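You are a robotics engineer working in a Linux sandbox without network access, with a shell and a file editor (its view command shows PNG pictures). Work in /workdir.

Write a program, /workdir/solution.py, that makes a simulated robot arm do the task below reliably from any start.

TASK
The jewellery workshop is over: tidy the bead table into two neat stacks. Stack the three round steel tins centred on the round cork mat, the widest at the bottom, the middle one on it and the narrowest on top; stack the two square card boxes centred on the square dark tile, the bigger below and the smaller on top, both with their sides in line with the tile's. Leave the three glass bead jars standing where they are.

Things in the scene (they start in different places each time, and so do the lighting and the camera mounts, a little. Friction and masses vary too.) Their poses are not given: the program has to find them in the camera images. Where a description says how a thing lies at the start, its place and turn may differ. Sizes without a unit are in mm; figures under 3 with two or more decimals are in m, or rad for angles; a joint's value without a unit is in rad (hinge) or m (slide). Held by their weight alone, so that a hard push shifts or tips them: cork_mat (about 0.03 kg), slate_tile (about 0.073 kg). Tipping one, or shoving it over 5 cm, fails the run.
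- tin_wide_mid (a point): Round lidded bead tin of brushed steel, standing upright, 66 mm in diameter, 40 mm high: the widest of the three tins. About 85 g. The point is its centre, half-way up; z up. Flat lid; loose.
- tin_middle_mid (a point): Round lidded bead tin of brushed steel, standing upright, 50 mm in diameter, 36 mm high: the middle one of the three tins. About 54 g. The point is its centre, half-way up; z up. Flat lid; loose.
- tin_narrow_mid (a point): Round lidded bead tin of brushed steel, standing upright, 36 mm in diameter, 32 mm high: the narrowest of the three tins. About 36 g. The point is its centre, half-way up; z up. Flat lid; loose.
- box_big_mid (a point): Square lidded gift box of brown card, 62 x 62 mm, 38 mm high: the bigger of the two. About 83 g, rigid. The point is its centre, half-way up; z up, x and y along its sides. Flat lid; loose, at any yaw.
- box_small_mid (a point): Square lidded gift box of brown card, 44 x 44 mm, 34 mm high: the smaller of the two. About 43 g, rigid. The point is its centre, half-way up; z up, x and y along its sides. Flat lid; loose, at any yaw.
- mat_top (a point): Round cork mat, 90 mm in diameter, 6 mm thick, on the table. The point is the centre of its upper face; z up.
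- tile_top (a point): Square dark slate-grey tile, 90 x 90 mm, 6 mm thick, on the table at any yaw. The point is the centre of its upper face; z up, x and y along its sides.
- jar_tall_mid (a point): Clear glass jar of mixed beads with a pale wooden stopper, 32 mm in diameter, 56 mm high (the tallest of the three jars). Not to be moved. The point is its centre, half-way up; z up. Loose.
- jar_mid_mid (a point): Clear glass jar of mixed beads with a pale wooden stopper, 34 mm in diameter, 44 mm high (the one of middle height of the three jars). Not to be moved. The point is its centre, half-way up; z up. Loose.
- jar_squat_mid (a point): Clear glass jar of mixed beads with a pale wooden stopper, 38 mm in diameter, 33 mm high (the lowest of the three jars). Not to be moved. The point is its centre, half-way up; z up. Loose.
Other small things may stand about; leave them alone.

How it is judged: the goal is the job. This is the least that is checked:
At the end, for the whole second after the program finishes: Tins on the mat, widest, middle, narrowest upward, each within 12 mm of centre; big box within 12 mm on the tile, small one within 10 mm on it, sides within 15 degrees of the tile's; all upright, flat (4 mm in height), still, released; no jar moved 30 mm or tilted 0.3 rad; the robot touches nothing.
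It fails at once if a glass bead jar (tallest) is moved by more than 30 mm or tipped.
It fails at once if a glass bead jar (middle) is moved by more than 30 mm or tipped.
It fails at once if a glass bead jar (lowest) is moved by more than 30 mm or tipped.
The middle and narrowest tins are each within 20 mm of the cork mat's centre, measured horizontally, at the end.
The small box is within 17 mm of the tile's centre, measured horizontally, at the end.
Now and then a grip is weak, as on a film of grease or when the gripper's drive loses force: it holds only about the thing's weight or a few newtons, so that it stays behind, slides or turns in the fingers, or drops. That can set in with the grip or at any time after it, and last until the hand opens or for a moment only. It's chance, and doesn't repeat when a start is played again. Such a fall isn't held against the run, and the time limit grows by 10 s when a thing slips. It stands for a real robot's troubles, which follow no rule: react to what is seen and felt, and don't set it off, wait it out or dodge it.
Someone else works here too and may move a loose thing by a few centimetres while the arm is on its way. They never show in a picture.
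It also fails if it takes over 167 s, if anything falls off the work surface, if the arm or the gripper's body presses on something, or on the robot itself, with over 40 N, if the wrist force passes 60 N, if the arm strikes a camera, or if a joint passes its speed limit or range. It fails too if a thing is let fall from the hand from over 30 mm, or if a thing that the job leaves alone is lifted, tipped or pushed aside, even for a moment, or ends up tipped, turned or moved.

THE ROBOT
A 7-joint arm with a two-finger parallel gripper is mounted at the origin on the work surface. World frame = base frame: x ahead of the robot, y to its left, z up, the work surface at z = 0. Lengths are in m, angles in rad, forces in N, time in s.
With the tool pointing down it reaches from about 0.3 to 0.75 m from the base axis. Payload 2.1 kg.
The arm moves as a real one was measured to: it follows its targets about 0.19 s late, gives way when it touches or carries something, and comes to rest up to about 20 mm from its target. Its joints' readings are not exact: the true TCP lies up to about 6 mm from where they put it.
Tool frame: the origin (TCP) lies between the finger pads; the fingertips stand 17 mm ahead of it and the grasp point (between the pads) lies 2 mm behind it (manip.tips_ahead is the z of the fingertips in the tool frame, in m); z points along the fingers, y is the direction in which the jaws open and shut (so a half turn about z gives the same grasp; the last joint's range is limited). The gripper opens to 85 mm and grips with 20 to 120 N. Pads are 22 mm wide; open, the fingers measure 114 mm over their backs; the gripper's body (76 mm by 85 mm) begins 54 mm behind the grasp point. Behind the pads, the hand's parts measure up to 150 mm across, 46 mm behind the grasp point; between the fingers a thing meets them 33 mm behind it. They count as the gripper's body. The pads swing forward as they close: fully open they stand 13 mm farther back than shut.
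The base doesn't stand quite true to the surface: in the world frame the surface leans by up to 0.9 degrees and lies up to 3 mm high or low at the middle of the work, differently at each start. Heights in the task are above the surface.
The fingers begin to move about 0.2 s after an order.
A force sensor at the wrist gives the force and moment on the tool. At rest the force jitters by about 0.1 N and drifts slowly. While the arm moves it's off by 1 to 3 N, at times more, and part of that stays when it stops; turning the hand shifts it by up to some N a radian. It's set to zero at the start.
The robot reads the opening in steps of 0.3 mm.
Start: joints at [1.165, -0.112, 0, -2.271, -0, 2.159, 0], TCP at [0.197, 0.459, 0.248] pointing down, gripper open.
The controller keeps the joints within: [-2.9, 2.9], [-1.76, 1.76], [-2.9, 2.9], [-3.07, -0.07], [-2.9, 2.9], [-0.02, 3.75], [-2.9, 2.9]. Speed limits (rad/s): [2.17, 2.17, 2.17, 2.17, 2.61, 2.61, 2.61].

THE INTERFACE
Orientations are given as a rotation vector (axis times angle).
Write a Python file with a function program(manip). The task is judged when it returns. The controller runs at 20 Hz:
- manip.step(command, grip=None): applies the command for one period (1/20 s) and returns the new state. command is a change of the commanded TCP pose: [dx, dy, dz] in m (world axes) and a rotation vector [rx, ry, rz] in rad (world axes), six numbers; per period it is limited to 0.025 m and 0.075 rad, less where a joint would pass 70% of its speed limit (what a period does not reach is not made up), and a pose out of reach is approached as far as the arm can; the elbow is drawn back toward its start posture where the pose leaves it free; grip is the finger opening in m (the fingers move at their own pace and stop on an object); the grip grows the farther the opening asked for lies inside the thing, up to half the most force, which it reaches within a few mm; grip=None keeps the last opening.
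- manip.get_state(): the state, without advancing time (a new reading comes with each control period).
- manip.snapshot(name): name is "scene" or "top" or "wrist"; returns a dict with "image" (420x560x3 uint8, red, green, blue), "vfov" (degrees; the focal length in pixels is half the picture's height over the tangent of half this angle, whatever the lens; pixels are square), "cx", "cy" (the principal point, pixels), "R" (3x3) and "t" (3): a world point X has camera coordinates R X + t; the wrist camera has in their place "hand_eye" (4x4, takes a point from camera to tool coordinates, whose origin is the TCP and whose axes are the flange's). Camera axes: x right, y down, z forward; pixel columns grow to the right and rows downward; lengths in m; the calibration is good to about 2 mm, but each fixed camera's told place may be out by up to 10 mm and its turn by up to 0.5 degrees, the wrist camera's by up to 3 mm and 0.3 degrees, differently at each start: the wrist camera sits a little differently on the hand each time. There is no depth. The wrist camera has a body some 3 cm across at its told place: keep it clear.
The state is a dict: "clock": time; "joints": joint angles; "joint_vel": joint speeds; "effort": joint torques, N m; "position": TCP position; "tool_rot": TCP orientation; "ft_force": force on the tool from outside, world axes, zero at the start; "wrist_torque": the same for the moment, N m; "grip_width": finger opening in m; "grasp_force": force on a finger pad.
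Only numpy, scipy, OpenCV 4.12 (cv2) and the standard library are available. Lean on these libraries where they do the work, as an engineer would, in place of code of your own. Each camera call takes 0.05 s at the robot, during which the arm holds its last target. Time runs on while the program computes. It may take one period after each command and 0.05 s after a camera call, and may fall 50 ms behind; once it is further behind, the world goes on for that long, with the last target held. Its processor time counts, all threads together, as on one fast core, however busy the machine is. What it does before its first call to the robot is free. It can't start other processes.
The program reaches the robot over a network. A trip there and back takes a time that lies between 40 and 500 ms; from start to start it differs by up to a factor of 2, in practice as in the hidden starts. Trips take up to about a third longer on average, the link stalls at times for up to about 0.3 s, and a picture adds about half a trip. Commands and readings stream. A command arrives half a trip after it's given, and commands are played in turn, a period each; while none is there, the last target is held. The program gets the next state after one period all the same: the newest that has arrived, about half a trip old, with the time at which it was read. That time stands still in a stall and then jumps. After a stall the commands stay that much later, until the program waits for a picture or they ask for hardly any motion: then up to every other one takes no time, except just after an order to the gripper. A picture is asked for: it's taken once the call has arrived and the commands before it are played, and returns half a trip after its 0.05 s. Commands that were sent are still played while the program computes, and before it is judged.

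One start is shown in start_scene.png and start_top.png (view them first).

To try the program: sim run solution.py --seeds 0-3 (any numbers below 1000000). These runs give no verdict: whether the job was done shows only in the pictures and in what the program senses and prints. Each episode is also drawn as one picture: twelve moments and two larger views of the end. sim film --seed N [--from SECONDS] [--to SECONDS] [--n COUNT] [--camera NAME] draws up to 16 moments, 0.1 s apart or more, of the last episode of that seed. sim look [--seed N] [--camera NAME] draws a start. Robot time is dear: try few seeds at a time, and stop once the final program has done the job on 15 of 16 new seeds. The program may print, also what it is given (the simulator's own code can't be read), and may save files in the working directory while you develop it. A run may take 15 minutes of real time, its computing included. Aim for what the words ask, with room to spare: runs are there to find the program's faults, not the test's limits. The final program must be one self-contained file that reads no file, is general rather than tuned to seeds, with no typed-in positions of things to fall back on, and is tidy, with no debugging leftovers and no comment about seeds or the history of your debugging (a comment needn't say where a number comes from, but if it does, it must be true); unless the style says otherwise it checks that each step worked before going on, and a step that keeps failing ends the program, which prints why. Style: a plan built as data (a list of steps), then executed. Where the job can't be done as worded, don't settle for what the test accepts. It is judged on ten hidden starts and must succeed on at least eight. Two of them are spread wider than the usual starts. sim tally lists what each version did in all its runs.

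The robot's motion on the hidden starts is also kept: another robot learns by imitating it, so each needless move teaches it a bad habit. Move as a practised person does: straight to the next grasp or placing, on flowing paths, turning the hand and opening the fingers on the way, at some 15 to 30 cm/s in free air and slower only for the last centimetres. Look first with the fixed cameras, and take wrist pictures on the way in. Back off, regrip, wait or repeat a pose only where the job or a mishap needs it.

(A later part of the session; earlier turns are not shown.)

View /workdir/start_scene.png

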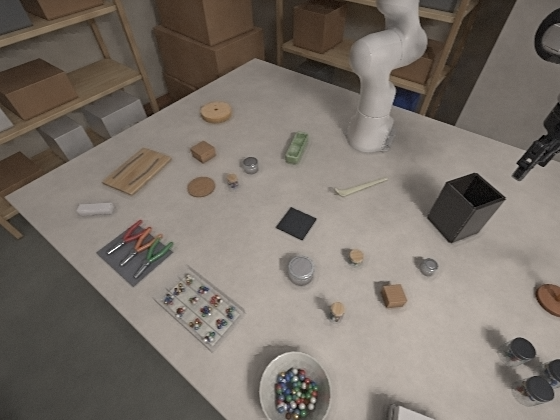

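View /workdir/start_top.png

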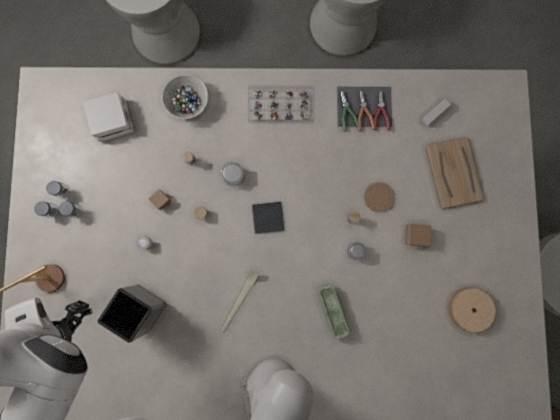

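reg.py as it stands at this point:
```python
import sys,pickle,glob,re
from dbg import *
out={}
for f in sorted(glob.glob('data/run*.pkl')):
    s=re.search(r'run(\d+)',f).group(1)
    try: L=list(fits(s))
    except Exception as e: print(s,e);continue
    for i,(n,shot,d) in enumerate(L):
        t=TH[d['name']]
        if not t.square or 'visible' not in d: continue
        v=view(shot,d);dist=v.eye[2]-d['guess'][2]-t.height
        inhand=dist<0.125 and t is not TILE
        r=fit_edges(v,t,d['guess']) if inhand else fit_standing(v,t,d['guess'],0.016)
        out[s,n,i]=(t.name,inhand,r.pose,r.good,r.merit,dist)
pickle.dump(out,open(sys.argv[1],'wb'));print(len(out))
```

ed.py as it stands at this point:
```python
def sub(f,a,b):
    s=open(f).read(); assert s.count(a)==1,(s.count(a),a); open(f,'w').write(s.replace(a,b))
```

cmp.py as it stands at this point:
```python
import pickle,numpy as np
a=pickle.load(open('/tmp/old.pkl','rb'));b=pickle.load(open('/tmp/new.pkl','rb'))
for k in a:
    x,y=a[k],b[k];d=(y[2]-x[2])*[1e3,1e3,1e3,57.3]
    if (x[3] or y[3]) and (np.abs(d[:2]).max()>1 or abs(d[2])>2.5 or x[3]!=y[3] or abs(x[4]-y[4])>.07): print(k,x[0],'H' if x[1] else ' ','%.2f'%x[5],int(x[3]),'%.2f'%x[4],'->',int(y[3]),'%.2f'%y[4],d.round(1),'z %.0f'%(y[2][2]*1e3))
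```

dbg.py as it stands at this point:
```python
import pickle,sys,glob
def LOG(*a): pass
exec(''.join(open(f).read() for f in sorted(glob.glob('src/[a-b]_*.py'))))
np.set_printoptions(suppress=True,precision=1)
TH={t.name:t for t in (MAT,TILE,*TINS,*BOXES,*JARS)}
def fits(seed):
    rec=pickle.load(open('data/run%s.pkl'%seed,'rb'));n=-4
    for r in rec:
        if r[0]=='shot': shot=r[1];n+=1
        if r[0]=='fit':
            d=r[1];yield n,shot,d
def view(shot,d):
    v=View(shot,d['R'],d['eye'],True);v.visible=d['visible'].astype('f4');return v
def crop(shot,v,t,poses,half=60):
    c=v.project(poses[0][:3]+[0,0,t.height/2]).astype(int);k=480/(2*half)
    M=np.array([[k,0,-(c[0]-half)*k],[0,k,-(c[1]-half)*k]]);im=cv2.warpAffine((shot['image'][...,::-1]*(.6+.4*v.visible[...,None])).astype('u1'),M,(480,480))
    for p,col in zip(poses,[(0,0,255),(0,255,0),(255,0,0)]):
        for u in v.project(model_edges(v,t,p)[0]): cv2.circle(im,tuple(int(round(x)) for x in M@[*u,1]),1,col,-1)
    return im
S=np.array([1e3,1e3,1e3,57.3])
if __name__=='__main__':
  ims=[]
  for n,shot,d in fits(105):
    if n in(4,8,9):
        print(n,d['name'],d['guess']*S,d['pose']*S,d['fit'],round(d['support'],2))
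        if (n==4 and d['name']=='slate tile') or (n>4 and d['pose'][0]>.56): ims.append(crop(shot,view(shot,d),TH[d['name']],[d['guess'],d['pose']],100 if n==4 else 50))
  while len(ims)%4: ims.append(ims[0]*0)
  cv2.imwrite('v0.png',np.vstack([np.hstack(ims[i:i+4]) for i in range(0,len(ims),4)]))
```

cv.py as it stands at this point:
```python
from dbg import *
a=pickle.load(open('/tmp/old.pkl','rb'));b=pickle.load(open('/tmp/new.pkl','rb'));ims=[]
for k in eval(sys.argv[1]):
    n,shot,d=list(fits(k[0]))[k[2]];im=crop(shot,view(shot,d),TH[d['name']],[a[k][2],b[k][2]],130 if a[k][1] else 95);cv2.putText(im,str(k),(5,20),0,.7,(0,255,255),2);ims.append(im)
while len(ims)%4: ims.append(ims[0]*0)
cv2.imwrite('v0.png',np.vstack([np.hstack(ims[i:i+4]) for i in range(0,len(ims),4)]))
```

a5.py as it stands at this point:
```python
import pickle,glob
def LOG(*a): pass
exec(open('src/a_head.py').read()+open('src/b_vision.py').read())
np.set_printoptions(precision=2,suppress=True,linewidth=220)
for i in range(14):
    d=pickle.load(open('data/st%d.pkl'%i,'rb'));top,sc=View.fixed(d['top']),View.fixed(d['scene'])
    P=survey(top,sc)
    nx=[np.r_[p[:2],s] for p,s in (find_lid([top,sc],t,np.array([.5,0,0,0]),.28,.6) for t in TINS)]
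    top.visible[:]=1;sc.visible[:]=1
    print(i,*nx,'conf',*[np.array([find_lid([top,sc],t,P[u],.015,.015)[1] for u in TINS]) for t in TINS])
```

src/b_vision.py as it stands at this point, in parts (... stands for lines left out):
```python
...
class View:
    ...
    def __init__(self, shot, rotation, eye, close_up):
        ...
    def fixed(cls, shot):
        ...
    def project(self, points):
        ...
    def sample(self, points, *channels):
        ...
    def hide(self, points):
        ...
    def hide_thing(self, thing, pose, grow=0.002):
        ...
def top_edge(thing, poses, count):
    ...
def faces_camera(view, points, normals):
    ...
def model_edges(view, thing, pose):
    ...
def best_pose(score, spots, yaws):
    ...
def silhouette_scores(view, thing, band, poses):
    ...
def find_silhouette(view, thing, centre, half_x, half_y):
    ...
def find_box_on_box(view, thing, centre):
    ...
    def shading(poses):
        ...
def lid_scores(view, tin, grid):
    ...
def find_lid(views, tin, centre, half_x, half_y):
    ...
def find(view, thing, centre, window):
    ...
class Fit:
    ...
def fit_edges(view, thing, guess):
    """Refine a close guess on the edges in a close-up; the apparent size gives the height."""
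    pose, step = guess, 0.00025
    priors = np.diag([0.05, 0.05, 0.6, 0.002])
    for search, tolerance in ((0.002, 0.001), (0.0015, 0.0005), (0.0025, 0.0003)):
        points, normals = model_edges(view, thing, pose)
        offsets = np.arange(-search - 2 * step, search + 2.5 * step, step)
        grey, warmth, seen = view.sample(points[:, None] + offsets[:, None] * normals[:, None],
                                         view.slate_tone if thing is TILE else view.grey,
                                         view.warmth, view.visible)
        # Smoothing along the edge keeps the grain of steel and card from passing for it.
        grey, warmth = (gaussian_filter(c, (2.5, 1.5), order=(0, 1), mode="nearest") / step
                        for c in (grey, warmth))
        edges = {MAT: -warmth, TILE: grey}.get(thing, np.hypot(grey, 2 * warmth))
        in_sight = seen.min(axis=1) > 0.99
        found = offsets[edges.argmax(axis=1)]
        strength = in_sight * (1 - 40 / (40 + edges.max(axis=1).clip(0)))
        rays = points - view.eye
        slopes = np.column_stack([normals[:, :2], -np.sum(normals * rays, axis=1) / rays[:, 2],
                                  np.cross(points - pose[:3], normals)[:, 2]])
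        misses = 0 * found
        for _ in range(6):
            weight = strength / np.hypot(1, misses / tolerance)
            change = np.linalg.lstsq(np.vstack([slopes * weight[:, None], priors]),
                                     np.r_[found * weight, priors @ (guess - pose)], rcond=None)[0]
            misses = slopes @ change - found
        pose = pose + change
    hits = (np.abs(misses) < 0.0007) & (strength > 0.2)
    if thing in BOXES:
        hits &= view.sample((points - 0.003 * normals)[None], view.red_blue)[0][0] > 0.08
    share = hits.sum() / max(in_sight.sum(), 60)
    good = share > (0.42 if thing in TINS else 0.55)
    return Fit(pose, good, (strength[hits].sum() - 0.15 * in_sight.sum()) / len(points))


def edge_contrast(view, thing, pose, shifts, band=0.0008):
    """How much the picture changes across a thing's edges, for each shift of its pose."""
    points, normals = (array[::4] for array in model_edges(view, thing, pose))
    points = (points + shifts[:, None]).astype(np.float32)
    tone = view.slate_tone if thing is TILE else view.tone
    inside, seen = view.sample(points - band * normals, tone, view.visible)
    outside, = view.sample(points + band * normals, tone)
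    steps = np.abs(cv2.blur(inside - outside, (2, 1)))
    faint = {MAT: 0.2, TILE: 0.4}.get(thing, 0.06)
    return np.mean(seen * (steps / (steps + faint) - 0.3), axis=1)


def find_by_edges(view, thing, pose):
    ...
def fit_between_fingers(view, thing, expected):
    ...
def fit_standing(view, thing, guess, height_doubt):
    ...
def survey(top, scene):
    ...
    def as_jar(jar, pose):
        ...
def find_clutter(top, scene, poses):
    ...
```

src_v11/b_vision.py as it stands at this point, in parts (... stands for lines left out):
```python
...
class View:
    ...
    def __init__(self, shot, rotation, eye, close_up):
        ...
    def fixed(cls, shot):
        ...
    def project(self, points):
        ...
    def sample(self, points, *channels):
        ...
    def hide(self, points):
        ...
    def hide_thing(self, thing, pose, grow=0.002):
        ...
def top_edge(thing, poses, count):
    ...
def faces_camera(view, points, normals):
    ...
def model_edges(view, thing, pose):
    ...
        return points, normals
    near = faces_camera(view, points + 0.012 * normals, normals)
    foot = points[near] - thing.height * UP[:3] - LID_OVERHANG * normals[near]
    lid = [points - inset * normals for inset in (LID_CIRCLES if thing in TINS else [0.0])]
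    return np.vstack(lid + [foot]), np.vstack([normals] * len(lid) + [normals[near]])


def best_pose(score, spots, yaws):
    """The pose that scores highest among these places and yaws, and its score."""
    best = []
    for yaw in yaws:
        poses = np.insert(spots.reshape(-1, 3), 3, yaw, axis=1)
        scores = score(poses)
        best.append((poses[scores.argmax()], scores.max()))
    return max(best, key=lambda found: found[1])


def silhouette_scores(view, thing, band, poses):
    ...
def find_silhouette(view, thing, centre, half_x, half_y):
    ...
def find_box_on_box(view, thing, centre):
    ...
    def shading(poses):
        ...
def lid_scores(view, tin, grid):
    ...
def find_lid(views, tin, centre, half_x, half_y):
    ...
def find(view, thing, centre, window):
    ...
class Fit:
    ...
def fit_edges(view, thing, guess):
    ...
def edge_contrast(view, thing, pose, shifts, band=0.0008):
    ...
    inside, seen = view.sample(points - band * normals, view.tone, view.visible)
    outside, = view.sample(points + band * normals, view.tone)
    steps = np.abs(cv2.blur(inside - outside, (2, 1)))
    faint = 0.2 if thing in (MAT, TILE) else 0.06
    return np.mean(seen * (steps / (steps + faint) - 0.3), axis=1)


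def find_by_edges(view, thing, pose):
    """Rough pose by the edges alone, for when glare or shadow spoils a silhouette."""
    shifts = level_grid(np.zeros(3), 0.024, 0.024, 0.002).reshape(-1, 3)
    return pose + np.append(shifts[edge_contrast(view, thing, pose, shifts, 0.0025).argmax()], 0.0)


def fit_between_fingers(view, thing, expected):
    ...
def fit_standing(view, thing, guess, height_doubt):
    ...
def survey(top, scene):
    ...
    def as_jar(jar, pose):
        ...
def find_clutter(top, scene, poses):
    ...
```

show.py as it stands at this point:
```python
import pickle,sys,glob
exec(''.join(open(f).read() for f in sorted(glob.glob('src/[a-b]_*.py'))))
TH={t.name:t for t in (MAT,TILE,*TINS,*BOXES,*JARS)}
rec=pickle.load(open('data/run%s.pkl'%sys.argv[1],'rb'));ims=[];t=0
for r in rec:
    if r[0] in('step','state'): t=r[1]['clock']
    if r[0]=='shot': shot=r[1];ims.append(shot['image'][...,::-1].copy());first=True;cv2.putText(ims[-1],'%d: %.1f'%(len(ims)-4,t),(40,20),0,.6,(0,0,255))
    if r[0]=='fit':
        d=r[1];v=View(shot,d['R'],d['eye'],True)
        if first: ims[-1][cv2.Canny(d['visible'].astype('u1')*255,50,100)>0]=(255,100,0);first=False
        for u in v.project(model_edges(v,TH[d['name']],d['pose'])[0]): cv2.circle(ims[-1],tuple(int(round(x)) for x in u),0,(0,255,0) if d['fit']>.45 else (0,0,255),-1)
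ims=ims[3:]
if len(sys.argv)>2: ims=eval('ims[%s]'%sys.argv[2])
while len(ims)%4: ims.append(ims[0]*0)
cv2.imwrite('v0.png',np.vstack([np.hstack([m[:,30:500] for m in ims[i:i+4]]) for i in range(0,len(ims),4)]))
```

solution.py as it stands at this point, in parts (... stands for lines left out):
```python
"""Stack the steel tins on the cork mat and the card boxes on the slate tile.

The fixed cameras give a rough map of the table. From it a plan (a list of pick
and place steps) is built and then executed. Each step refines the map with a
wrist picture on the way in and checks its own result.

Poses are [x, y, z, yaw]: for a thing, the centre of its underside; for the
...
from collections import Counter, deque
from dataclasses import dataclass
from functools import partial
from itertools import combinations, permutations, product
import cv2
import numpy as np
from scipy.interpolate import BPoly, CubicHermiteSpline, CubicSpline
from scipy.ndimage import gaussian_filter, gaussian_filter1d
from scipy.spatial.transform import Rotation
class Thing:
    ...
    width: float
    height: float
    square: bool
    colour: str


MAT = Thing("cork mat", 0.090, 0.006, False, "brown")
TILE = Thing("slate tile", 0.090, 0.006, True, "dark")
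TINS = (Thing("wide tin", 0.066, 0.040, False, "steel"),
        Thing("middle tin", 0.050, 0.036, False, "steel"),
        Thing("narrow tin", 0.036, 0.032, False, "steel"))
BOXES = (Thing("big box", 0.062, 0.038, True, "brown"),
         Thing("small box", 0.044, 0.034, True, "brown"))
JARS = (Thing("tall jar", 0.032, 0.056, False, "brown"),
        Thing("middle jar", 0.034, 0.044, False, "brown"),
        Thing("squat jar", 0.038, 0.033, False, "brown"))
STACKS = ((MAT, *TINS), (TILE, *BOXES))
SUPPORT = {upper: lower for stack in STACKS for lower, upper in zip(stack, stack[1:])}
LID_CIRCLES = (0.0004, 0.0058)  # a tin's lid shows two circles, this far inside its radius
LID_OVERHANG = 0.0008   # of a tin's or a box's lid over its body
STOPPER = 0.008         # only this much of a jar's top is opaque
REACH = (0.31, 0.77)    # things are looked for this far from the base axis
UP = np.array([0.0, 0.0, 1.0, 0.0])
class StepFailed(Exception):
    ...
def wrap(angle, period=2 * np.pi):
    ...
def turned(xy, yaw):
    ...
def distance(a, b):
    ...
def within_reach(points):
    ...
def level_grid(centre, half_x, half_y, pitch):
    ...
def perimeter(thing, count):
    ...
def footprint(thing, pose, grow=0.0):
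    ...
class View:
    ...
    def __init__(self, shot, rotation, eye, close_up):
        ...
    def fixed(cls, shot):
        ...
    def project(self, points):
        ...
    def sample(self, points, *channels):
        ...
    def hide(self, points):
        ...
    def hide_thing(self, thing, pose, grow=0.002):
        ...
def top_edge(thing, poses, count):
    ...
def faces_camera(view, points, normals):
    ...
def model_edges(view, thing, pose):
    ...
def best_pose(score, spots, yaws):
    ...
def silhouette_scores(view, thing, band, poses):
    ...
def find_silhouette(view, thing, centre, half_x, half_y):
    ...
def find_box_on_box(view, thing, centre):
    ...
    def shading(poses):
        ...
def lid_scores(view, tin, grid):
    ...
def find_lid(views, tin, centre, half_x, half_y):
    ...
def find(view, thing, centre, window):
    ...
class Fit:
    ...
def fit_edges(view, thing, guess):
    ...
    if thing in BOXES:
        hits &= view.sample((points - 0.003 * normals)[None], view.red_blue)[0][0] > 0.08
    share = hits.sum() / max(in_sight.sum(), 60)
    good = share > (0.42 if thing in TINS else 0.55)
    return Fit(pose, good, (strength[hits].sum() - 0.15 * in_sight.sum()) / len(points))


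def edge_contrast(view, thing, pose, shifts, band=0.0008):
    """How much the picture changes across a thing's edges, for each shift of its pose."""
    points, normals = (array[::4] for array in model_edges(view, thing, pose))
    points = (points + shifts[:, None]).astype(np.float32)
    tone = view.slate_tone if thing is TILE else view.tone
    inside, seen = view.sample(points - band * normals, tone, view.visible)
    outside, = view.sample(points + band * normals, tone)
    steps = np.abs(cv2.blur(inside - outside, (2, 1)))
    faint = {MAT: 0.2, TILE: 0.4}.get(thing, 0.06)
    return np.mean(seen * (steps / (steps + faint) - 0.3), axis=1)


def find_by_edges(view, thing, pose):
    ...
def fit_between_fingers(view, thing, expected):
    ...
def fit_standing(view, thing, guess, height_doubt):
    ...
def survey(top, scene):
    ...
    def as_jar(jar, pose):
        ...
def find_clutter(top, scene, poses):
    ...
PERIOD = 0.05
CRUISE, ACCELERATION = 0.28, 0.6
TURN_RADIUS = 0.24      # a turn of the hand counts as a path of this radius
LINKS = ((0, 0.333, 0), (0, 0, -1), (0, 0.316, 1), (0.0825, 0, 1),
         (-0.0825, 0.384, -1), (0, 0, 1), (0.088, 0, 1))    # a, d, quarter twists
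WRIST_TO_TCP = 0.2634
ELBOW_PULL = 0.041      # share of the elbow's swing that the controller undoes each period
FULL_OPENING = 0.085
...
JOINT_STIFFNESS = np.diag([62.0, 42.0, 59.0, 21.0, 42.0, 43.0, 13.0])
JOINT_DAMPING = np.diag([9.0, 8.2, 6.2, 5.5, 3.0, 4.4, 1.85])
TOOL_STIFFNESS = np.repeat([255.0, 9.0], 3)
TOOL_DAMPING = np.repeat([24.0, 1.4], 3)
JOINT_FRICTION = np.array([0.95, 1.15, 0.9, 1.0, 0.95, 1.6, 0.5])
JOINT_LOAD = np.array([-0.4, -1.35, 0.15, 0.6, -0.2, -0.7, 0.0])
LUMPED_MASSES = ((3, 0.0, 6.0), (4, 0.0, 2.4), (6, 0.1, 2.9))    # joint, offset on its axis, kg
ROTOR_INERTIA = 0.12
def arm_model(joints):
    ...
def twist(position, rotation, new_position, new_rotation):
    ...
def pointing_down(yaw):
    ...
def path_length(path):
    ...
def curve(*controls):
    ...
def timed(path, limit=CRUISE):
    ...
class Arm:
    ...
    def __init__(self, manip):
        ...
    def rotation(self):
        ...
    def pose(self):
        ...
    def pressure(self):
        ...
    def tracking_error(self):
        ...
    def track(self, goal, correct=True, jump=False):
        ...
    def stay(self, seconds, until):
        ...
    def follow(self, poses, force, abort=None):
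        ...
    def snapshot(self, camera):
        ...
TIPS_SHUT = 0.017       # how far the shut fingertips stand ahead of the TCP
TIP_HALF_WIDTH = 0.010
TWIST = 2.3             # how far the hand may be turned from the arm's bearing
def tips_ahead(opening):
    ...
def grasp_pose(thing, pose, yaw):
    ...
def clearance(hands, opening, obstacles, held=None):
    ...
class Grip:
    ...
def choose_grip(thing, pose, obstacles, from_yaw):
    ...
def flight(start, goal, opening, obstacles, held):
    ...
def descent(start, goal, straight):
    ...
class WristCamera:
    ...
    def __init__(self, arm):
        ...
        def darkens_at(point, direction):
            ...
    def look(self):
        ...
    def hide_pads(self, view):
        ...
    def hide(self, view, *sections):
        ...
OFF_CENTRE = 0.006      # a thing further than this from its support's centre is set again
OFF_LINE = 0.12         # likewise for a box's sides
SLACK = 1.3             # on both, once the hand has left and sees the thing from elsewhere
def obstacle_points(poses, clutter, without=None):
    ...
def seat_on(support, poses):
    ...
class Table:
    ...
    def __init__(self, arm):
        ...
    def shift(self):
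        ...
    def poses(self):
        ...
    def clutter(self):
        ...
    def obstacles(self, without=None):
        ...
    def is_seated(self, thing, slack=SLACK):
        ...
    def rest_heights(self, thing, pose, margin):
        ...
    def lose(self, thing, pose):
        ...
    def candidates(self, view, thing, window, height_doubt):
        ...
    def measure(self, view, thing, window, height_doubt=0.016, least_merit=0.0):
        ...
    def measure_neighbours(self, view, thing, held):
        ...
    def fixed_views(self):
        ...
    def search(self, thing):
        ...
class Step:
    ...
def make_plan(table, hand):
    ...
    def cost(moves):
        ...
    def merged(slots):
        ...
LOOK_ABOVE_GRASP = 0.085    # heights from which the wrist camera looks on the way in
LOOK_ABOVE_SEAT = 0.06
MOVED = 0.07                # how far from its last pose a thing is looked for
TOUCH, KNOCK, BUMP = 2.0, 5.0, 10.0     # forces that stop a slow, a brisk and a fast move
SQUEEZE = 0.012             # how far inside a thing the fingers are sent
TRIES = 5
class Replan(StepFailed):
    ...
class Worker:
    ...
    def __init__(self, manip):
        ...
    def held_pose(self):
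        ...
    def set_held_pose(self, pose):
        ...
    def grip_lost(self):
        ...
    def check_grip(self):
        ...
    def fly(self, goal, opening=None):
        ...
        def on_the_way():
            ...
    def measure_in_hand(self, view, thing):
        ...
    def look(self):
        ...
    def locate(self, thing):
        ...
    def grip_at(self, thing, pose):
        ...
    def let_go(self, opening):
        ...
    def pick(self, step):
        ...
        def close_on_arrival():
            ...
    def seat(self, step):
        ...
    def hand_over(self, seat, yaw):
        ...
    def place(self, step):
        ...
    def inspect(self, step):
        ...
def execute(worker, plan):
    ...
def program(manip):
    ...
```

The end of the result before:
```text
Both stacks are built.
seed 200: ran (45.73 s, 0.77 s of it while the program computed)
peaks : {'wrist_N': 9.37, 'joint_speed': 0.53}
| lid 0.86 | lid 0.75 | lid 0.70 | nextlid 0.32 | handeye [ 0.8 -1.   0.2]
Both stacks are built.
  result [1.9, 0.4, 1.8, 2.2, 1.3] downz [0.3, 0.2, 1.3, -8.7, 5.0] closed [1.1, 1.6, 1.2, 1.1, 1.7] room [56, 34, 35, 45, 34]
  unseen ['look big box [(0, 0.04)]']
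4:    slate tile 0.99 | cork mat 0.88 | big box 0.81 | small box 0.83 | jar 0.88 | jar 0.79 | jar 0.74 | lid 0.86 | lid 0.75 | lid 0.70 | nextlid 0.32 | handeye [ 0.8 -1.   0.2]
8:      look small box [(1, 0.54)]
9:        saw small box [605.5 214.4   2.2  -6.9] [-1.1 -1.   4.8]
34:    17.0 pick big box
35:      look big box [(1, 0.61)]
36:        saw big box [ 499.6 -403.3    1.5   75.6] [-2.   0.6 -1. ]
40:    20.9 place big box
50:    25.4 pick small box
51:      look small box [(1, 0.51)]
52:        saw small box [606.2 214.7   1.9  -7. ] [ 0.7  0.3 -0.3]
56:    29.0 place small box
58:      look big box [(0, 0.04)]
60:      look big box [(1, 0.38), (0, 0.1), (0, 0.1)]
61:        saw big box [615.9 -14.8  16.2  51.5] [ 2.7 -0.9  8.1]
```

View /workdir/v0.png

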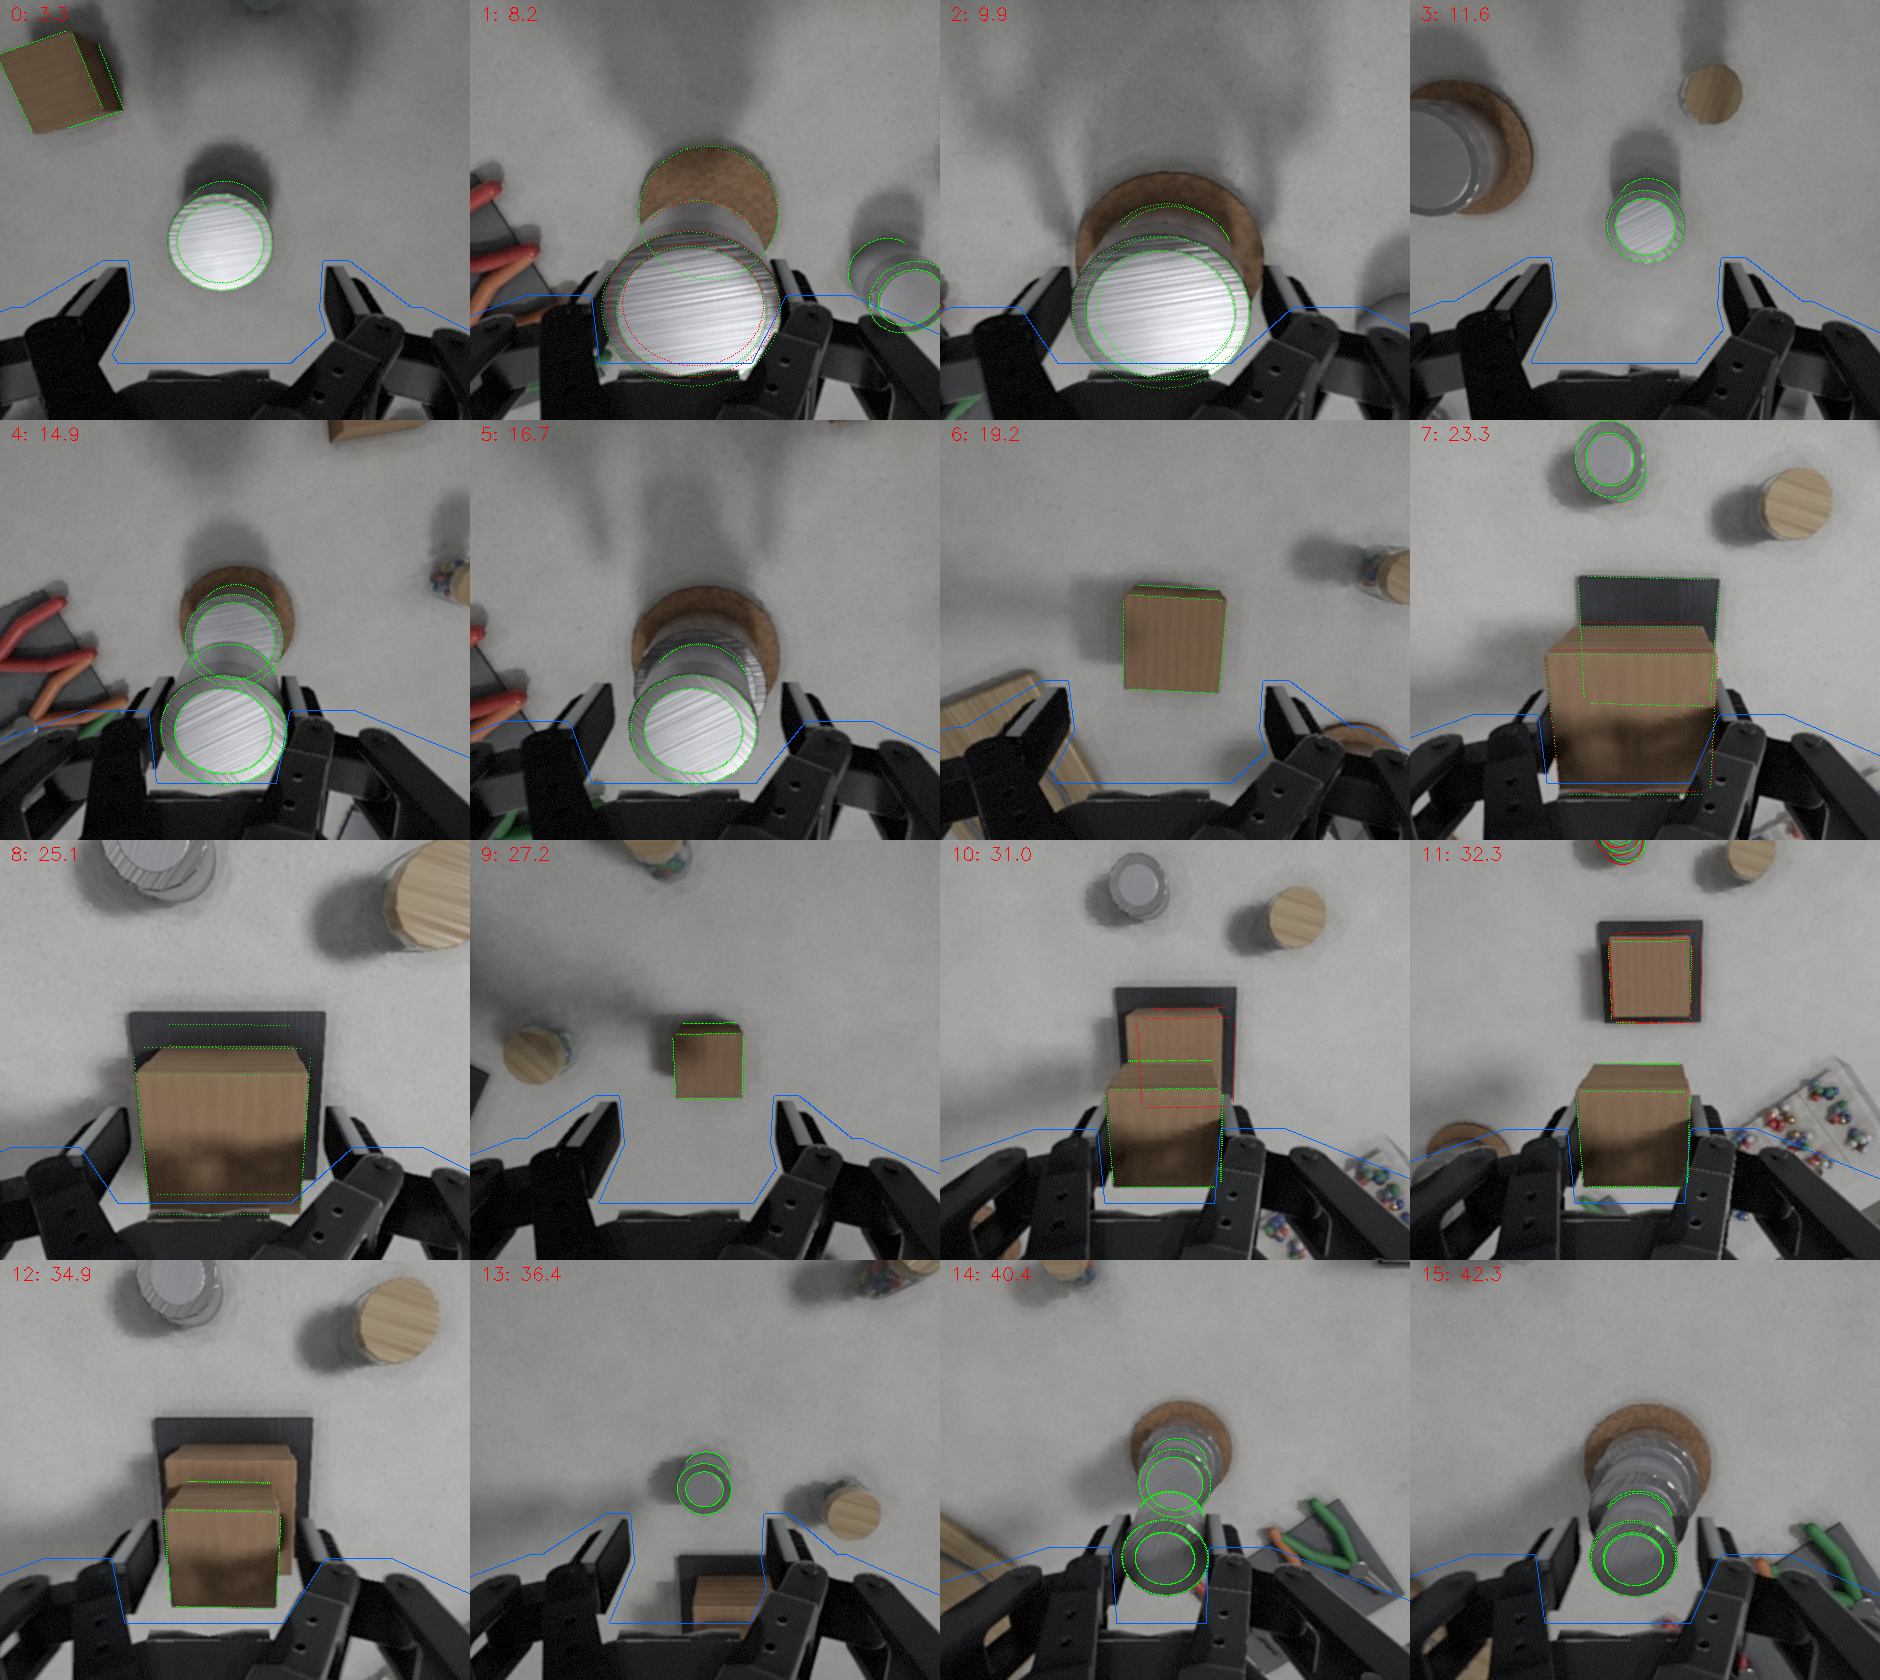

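```bash
cd /workdir; grep -n "narrow" data/log200.txt; python3 reg.py /tmp/old.pkl; python3 - <<'P'
from ed import sub
s=open('src/b_vision.py').read()
a=s.index("    tone = view.slate_tone if thing is TILE else view.tone"); b=s.index("def find_by_edges")
s=s[:a]+'''
    def step_in(channel):
        inside, outside = (view.sample(points + side * band * normals, channel)[0] for side in (-1, 1))
        return np.abs(cv2.blur(inside - outside, (2, 1)))

    if thing in BOXES:
        steps = np.hypot(step_in(view.grey), 2 * step_in(view.warmth)) * borders_card(view, points, normals)
    else:
        steps = step_in(view.slate_tone if thing is TILE else view.tone)
    faint = {MAT: 0.2, TILE: 0.4}.get(thing, 0.06)
    seen, = view.sample(points - band * normals, view.visible)
    return np.mean(seen * (steps / (steps + faint) - 0.3), axis=1)


'''+s[b:]
open('src/b_vision.py','w').write(s)
f='src/b_vision.py'
sub(f,"hits &= view.sample((points - 0.003 * normals)[None], view.red_blue)[0][0] > 0.08","hits &= borders_card(view, points[None], normals)[0]")
sub(f,'''        steps = np.hypot(step_in(view.grey), 2 * step_in(view.warmth)) * borders_card(view, points, normals)
''','''        steps = np.hypot(step_in(view.grey), 2 * step_in(view.warmth))
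        steps *= borders_card(view, points, normals)
''')
sub(f,'''def best_pose(''','''def borders_card(view, points, normals):
    """Whether the picture is brown just inside each of these edge points."""
    return view.sample(points - 0.003 * normals, view.red_blue)[0] > 0.08


def best_pose(''')
P
python3 reg.py /tmp/new.pkl; python3 cmp.py
```

```text
44:      look narrow tin [(1, 0.31)]
45:        saw narrow tin [513.3  37.7  -0.1  -0. ] [-0.7 -1.9 -1.9]
62:      look narrow tin [(0, 0.01), (1, 0.07)]
67:    35.1 pick narrow tin
68:      look narrow tin [(1, 0.42)]
69:        saw narrow tin [514.   36.4  -0.4  -0. ] [ 0.7 -1.3 -0.3]
73:    38.0 place narrow tin
80:    42.5 inspect narrow tin
81:      look narrow tin [(1, 0.25)]
82:        saw narrow tin [ 646.  -293.7   86.9   -0. ] [-0.3 -1.5 -0.4]
320
320
('0', 12, 21) small box   0.14 1 0.13 -> 0 0.14 [ 1.2  3.8 -7.  -1. ] z 58
('1', 6, 31) small box   0.20 1 0.32 -> 1 0.49 [-0.4  2.  -4.   0.2] z -3
('1', 7, 33) big box   0.21 0 0.06 -> 1 0.35 [  3.4  12.  -14.1  -0.7] z 6
('1', 7, 34) big box   0.21 1 0.34 -> 1 0.35 [ -0.1   2.7 -12.2  -0.1] z 6
('105', 9, 24) small box   0.19 1 0.31 -> 1 0.62 [ 16.4  -6.3 -30.1  -0.1] z 0
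('105', 10, 28) big box   0.21 0 -0.09 -> 1 0.32 [ 15.5  -7.6 -15.4   1.3] z 6
('12', 7, 18) big box   0.21 1 0.28 -> 1 0.35 [ 0.6  1.5 -6.1 -0.2] z 8
('13', 13, 30) big box   0.21 1 0.27 -> 1 0.31 [ 0.8 -0.2 -3.6 -0.2] z 9
('13', 13, 31) big box   0.21 1 0.25 -> 1 0.31 [ 1.4 -0.4 -6.  -0.1] z 7
('2', 4, 12) big box   0.21 1 0.34 -> 1 0.34 [ 0.5  0.1 -2.6 -0. ] z 6
('20', 9, 15) big box   0.19 1 0.44 -> 1 0.62 [ -0.3   3.3 -11.4   0.1] z 2
('20', 9, 16) big box   0.19 0 0.13 -> 1 0.36 [ 3.   5.4 -6.   0.5] z 13
('20', 14, 24) big box   0.20 0 0.02 -> 1 0.23 [ 18.9  -4.3 -15.7   0.2] z 2
('20', 16, 26) small box   0.19 0 0.06 -> 1 0.41 [  4.   -2.7 -10.4   2.2] z 42
('20', 16, 27) small box   0.20 0 0.07 -> 1 0.41 [  4.4  -2.7 -11.1   2.8] z 42
('200', 10, 26) big box   0.21 0 0.04 -> 1 0.21 [-4.5 -6.8 -3.4 -0.2] z 9
('200', 11, 29) big box   0.26 1 0.46 -> 1 0.68 [  0.3   1.6 -17.2  -0.4] z 11
('200', 11, 30) big box   0.26 1 0.46 -> 1 0.68 [  0.4   1.5 -18.6  -0.2] z 11
('21', 0, 1) small box   0.20 1 0.30 -> 1 0.31 [ 0.5  2.5 -3.6 -0.6] z -4
('22', 10, 18) small box   0.26 0 0.15 -> 1 0.28 [-4.7 -0.9 -3.5  1.8] z -3
('22', 13, 22) big box   0.21 0 0.06 -> 1 0.25 [ 1.9 -6.4 -9.8 -0.2] z 6
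('22', 15, 24) small box   0.20 1 0.34 -> 1 0.40 [ 1.3 -0.4 -2.6  0. ] z 37
('23', 13, 22) big box   0.21 1 0.22 -> 1 0.22 [-0.4  0.3  2.6 -0.1] z 7
('23', 15, 24) small box   0.20 1 0.27 -> 1 0.34 [  6.4  -0.6 -12.4  -0.5] z 46
('23', 15, 25) small box   0.20 1 0.33 -> 1 0.34 [-1.1  0.8  2.7  0.1] z 46
('24', 6, 16) small box   0.24 1 0.20 -> 1 0.30 [ 1.6  1.7 -3.6  0.2] z -5
('24', 6, 17) small box   0.24 1 0.30 -> 1 0.29 [ 1.7  1.8 -3.9  0.1] z -9
('24', 10, 26) big box   0.21 1 0.20 -> 1 0.24 [ 0.4 -0.3 -2.9  0.1] z 11
('24', 10, 27) big box   0.20 0 0.17 -> 1 0.24 [ 0.7 -0.  -4.  -0. ] z 12
('24', 10, 28) big box   0.21 0 0.18 -> 1 0.24 [ 0.7 -0.1 -4.  -0. ] z 12
('25', 0, 1) small box   0.23 1 0.28 -> 1 0.28 [-0.2  1.1  4.   0. ] z 4
('26', 9, 23) big box   0.21 1 0.26 -> 1 0.26 [ 4.  -4.1  1.7  0.1] z 3
('26', 9, 24) big box   0.21 1 0.25 -> 1 0.26 [ 4.8 -4.1 -2.3  0.4] z 2
('26', 9, 25) big box   0.21 1 0.26 -> 1 0.26 [ 3.8 -4.1  2.  -0.1] z 3
('28', 4, 10) small box   0.23 1 0.33 -> 1 0.29 [-3.1 -1.5 -6.4 -0.1] z -7
('28', 8, 23) small box   0.17 1 0.50 -> 1 0.40 [ 0.8  1.  -2.   0.7] z 75
('28', 8, 24) small box   0.18 1 0.29 -> 0 0.16 [  4.6   5.5 -10.2   1.4] z 69
('29', 8, 21) small box   0.16 1 0.27 -> 1 0.30 [ 7.9  2.6  2.4 -0.6] z 38
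('29', 8, 24) small box   0.19 0 0.05 -> 1 0.30 [-0.3 -2.9 -5.6  2.4] z 8
('29', 9, 29) big box   0.21 1 0.26 -> 1 0.32 [ 2.9 -0.5 -4.  -0.2] z 12
('4', 13, 30) big box   0.21 1 0.29 -> 1 0.25 [ 0.1 -0.6 -2.8 -0.1] z 11
('5', 3, 8) small box   0.21 1 0.26 -> 1 0.27 [-0.9  0.8  4.   0.2] z -4
('5', 13, 35) big box   0.21 0 0.06 -> 1 0.29 [-4.7 -4.2 -7.3  0.1] z 3
('5', 16, 43) small box   0.20 0 0.17 -> 1 0.32 [ -0.1 -10.3 -18.4   0.8] z 41
```

```bash
cd /workdir; python3 - <<'P'
from dbg import *
b=pickle.load(open('/tmp/new.pkl','rb'));best={}
for k,v in b.items():
    if v[1] and v[3] and (k[:2] not in best or v[4]>b[best[k[:2]]][4]): best[k[:2]]=k
n=bad=0;cache={}
for k in best.values():
    if k[0] not in cache: cache={k[0]:list(fits(k[0]))}
    _,shot,d=cache[k[0]][k[2]];v=view(shot,d);p=b[k][2]
    for dx,dz in((.001,.001),(-.002,-.002),(.008,0),(-.008,.004),(0,.012)):
        r=fit_between_fingers(v,TH[d['name']],p+np.r_[turned(np.array([dx,0]),p[3]),dz,0]);e=(r.pose-p)*S;n+=1
        if np.abs(e[:2]).max()>1.5 or abs(e[2])>3 or not r.good: bad+=1;print(k,d['name'],dx,dz,e,r.good,round(r.merit,2),round(b[k][4],2))
print(n,bad)
P
python3 cv.py "[('200',10,26),('29',8,21),('29',8,24),('28',4,10),('0',12,21),('26',9,23),('5',13,35),('24',6,17)]"
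```

View /workdir/v0.png

```text
('0', 1, 1) big box -0.008 0.004 [-2.1  2.6  9.3  0.1] True 0.22 0.16
('0', 1, 1) big box 0 0.012 [-1.7  2.1  7.3  0.2] True 0.23 0.16
('0', 2, 3) big box 0.008 0 [ 0.7  3.3  5.6 -0. ] True 0.26 0.32
('0', 2, 3) big box -0.008 0.004 [-2.2  0.9  5.3  0. ] True 0.31 0.32
('0', 2, 3) big box 0 0.012 [-2.8  1.1  6.8  0.3] True 0.31 0.32
('0', 10, 16) small box 0 0.012 [-3.6 -2.8 12.  -0.4] True 0.13 0.2
('0', 11, 19) small box 0.001 0.001 [-2.   0.5  4.9  0. ] True 0.29 0.34
('0', 11, 19) small box -0.002 -0.002 [ 1.2 -0.1 -3.1  0.1] True 0.37 0.34
('0', 11, 19) small box 0.008 0 [-2.2  0.5  5.3  0.1] True 0.28 0.34
('0', 11, 19) small box -0.008 0.004 [-3.1  0.7  7.4 -0.1] True 0.29 0.34
('0', 11, 19) small box 0 0.012 [-3.1  0.7  7.6  0.1] True 0.29 0.34
('1', 2, 7) big box -0.008 0.004 [ -3.8 -10.7  -0.1  -0.3] True 0.28 0.35
('1', 2, 7) big box 0 0.012 [ 0.1 -1.6  4.3 -0.1] True 0.28 0.35
('1', 8, 35) small box 0.008 0 [ 1.2  1.8 -2.4 -0.3] True 0.35 0.44
('1', 8, 35) small box -0.008 0.004 [-5.8 -7.4 10.   0.2] True 0.38 0.44
('10', 7, 14) big box -0.008 0.004 [-2.4  1.7  5.6  0. ] True 0.28 0.34
('10', 7, 14) big box 0 0.012 [-2.9  2.3  6.7  0.3] True 0.29 0.34
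('105', 7, 17) big box -0.008 0.004 [ -2.2 -12.3   0.1   0. ] True 0.31 0.32
('12', 4, 9) big box -0.008 0.004 [-3.8  1.2  7.6  0.4] True 0.37 0.43
('12', 4, 9) big box 0 0.012 [-3.5  1.1  7.   0.4] True 0.37 0.43
('13', 10, 24) big box -0.008 0.004 [-3.3  2.8  8.5 -0.1] True 0.23 0.28
('13', 10, 24) big box 0 0.012 [-2.5  1.9  6.6  0.2] True 0.23 0.28
('13', 11, 26) big box 0.001 0.001 [ 2.1 -1.7 -5.2 -0.2] True 0.4 0.27
('13', 11, 26) big box -0.002 -0.002 [ 2.2 -1.7 -5.4 -0.2] True 0.4 0.27
('13', 11, 26) big box 0.008 0 [ 2.2 -1.7 -5.4 -0.2] True 0.4 0.27
('13', 11, 26) big box -0.008 0.004 [ 2.2 -1.7 -5.4 -0.2] True 0.4 0.27
('13', 11, 26) big box 0 0.012 [ 2.3 -1.7 -5.6 -0.2] True 0.4 0.27
('2', 1, 4) big box 0 0.012 [-2.9  1.8  6.7 -0. ] True 0.26 0.34
('2', 2, 7) big box 0 0.012 [-1.4 -1.3  4.9 -0. ] True 0.35 0.41
('20', 14, 23) small box 0 0.012 [-2.2  1.6  3.2 -0.1] True 0.29 0.34
('200', 10, 24) small box 0.008 0 [ 1.4 -1.9 -2.8 -0.4] True 0.36 0.38
('200', 10, 24) small box 0 0.012 [-0.9  1.6  2.2 -0.2] True 0.35 0.38
('200', 11, 27) small box 0 0.012 [-1.5  2.2  3.2  0.4] True 0.37 0.44
('21', 1, 2) big box -0.008 0.004 [-1.  -1.1  3.   0.4] True 0.26 0.29
('21', 1, 2) big box 0 0.012 [-2.7 -2.9  8.   0.3] True 0.32 0.29
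('21', 2, 5) big box -0.008 0.004 [  1.4 -10.7  -0.5  -0.6] True 0.29 0.36
('21', 2, 5) big box 0 0.012 [-2.5 -2.8  6.9 -0.2] True 0.28 0.36
('22', 7, 11) big box -0.008 0.004 [-10.8  -0.2  -0.6   0.4] False 0.26 0.3
('22', 7, 11) big box 0 0.012 [-2.4  3.1  7.9  0. ] True 0.3 0.3
('22', 8, 13) big box -0.008 0.004 [-11.4  -0.2   0.    0.4] True 0.35 0.37
('22', 8, 13) big box 0 0.012 [-2.6  3.   7.8  0.2] True 0.34 0.37
('22', 13, 21) small box 0.008 0 [ 1.8 -0.4 -2.2 -0.1] True 0.36 0.37
('23', 1, 1) big box -0.008 0.004 [-3.4 -1.3  7.  -0.3] True 0.16 0.24
('23', 1, 1) big box 0 0.012 [-3.6 -1.5  7.6 -0.2] True 0.15 0.24
('24', 4, 9) big box 0.001 0.001 [ 0.1 -2.4 -5.   0.1] True 0.38 0.26
('24', 4, 9) big box -0.002 -0.002 [ 0.2 -2.5 -5.4  0. ] True 0.39 0.26
('24', 4, 9) big box 0.008 0 [ 0.1 -2.5 -5.1 -0. ] True 0.39 0.26
('24', 4, 9) big box -0.008 0.004 [ 0.2 -2.5 -5.4  0. ] True 0.39 0.26
('24', 4, 9) big box 0 0.012 [ 0.2 -2.6 -5.6 -0.1] True 0.42 0.26
('24', 10, 24) small box -0.008 0.004 [-1.5  2.2  3.2  0. ] True 0.33 0.34
('24', 10, 24) small box 0 0.012 [-1.9  2.9  4.2  0. ] True 0.31 0.34
('24', 11, 29) small box -0.008 0.004 [-4.7  3.1 -0.4  0.4] True 0.46 0.48
('25', 3, 10) big box 0.008 0 [ 7.4 -5.1  3.2  0. ] True 0.15 0.19
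('25', 3, 10) big box -0.008 0.004 [-3.5  0.1 10.9  0.1] False 0.15 0.19
('25', 3, 10) big box 0 0.012 [-3.3 -0.  10.2 -0.1] False 0.16 0.19
('25', 4, 13) big box 0.008 0 [ 8.1 -5.4  2.1  0.3] True 0.17 0.21
('25', 4, 13) big box 0 0.012 [-2.1  0.2  6.7 -0.1] False 0.17 0.21
('25', 5, 16) big box 0.008 0 [11.1 -5.3  1.4 -0.1] True 0.11 0.17
('25', 5, 16) big box -0.008 0.004 [-8.4  5.9 -0.  -0.1] True 0.2 0.17
('25', 5, 16) big box 0 0.012 [-1.1  5.8  9.  -0. ] True 0.14 0.17
('28', 2, 3) big box 0 0.012 [-1.4  3.2  7.2 -0.3] True 0.31 0.37
('29', 2, 3) big box 0 0.012 [2.1 2.6 6.5 0.2] True 0.39 0.46
('29', 9, 27) small box -0.008 0.004 [0.1 1.7 1.9 0.2] True 0.27 0.33
('29', 9, 27) small box 0 0.012 [0.1 2.  2.4 0.5] True 0.26 0.33
('4', 10, 24) big box -0.008 0.004 [ 1.1  5.2 11.2 -0.1] True 0.25 0.15
('4', 10, 24) big box 0 0.012 [ 0.7  3.4  7.7 -0.2] True 0.26 0.15
('4', 11, 27) big box -0.008 0.004 [-2.3  1.1  7.1 -0.1] True 0.31 0.33
('4', 11, 27) big box 0 0.012 [-2.5  1.1  7.5 -0.1] True 0.31 0.33
('4', 14, 31) small box 0.001 0.001 [ 1.1  3.   7.9 -0.7] True 0.27 0.39
('4', 14, 31) small box 0.008 0 [ 1.   3.2  8.2 -0.6] True 0.34 0.39
('4', 14, 31) small box -0.008 0.004 [ 1.1  3.   7.9 -0.7] True 0.27 0.39
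('4', 14, 31) small box 0 0.012 [ 1.1  3.1  8.3 -0.6] True 0.3 0.39
('5', 15, 42) small box -0.008 0.004 [-2.2 10.1 11.8  0.2] True 0.48 0.45
('6', 7, 18) big box -0.008 0.004 [-2.8  0.8  5.7  0.1] True 0.35 0.42
('6', 7, 18) big box 0 0.012 [-3.1  1.   6.6  0.1] True 0.35 0.42
410 75
```

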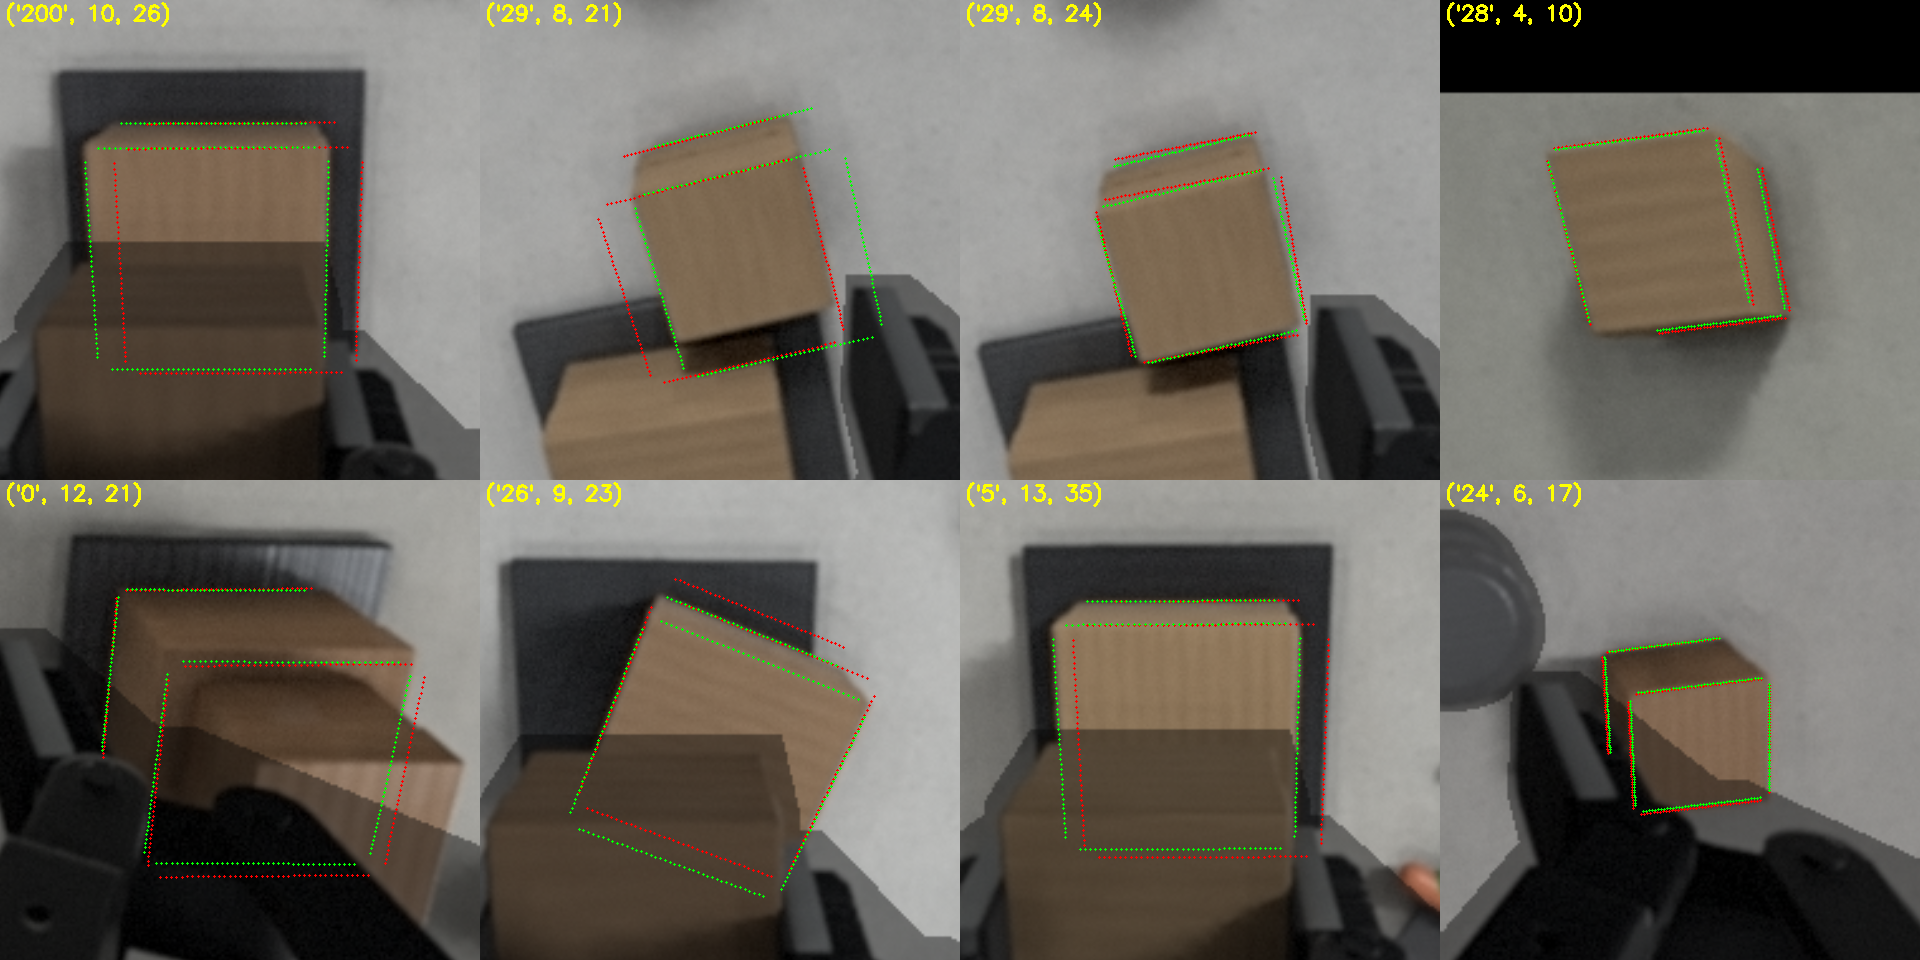

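```bash
cd /workdir; cat > ih.py <<'P'
import dbg
from dbg import *
src=''.join(open(f).read() for f in sorted(glob.glob('src/[a-b]_*.py')))
fn=src[src.index('def edge_contrast'):src.index('def find_by_edges')].replace('.get(thing, 0.06)','.get(thing, %s)'%sys.argv[1]);exec(fn,dbg.__dict__)
b=pickle.load(open('/tmp/new.pkl','rb'));best={}
for k,v in b.items():
    if k[0] not in('0','25') and v[0]!='slate tile' and v[3] and ((*k[:2],v[0]) not in best or v[4]>b[best[(*k[:2],v[0])]][4]): best[(*k[:2],v[0])]=k
cache={};M=[];B=[];ST=[];rng=np.random.default_rng(0)
for k in best.values():
    if k[0] not in cache: cache={k[0]:list(fits(k[0]))}
    _,shot,d=cache[k[0]][k[2]];v=view(shot,d);p=b[k][2];t=TH[d['name']]
    if not b[k][1]:
        r=fit_standing(v,t,p+rng.uniform(-1,1,4)*[.003,.003,.005,.03],.016);ST.append((r.merit,r.good));continue
    R=[fit_between_fingers(v,t,p+np.r_[turned(np.array([dx,0]),p[3]),dz,0]) for dx,dz in((.001,.001),(-.002,-.002),(.008,0),(-.008,.004),(0,.012))]
    M.append([r.merit for r in R]);B.append([distance(r.pose,p)>.002 for r in R])
print(sys.argv[1],(np.mean(M,0)*1000).round(),np.sum(B,0),len(B),(np.mean(ST,0)*1000).round())
P
for f in 0.06 0.12 0.2 0.35; do python3 ih.py $f & done; wait
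```

```text
0.2 [420. 421. 409. 409. 408.] [ 3  2  5 13 19] 75 [ 468. 1000.]
0.35 [420. 421. 412. 409. 413.] [ 3  2  3 12 13] 75 [ 468. 1000.]
0.06 [421. 422. 407. 406. 404.] [ 3  2  5 19 21] 75 [ 468. 1000.]
0.12 [420. 422. 408. 409. 405.] [ 3  2  5 15 20] 75 [ 469. 1000.]
```

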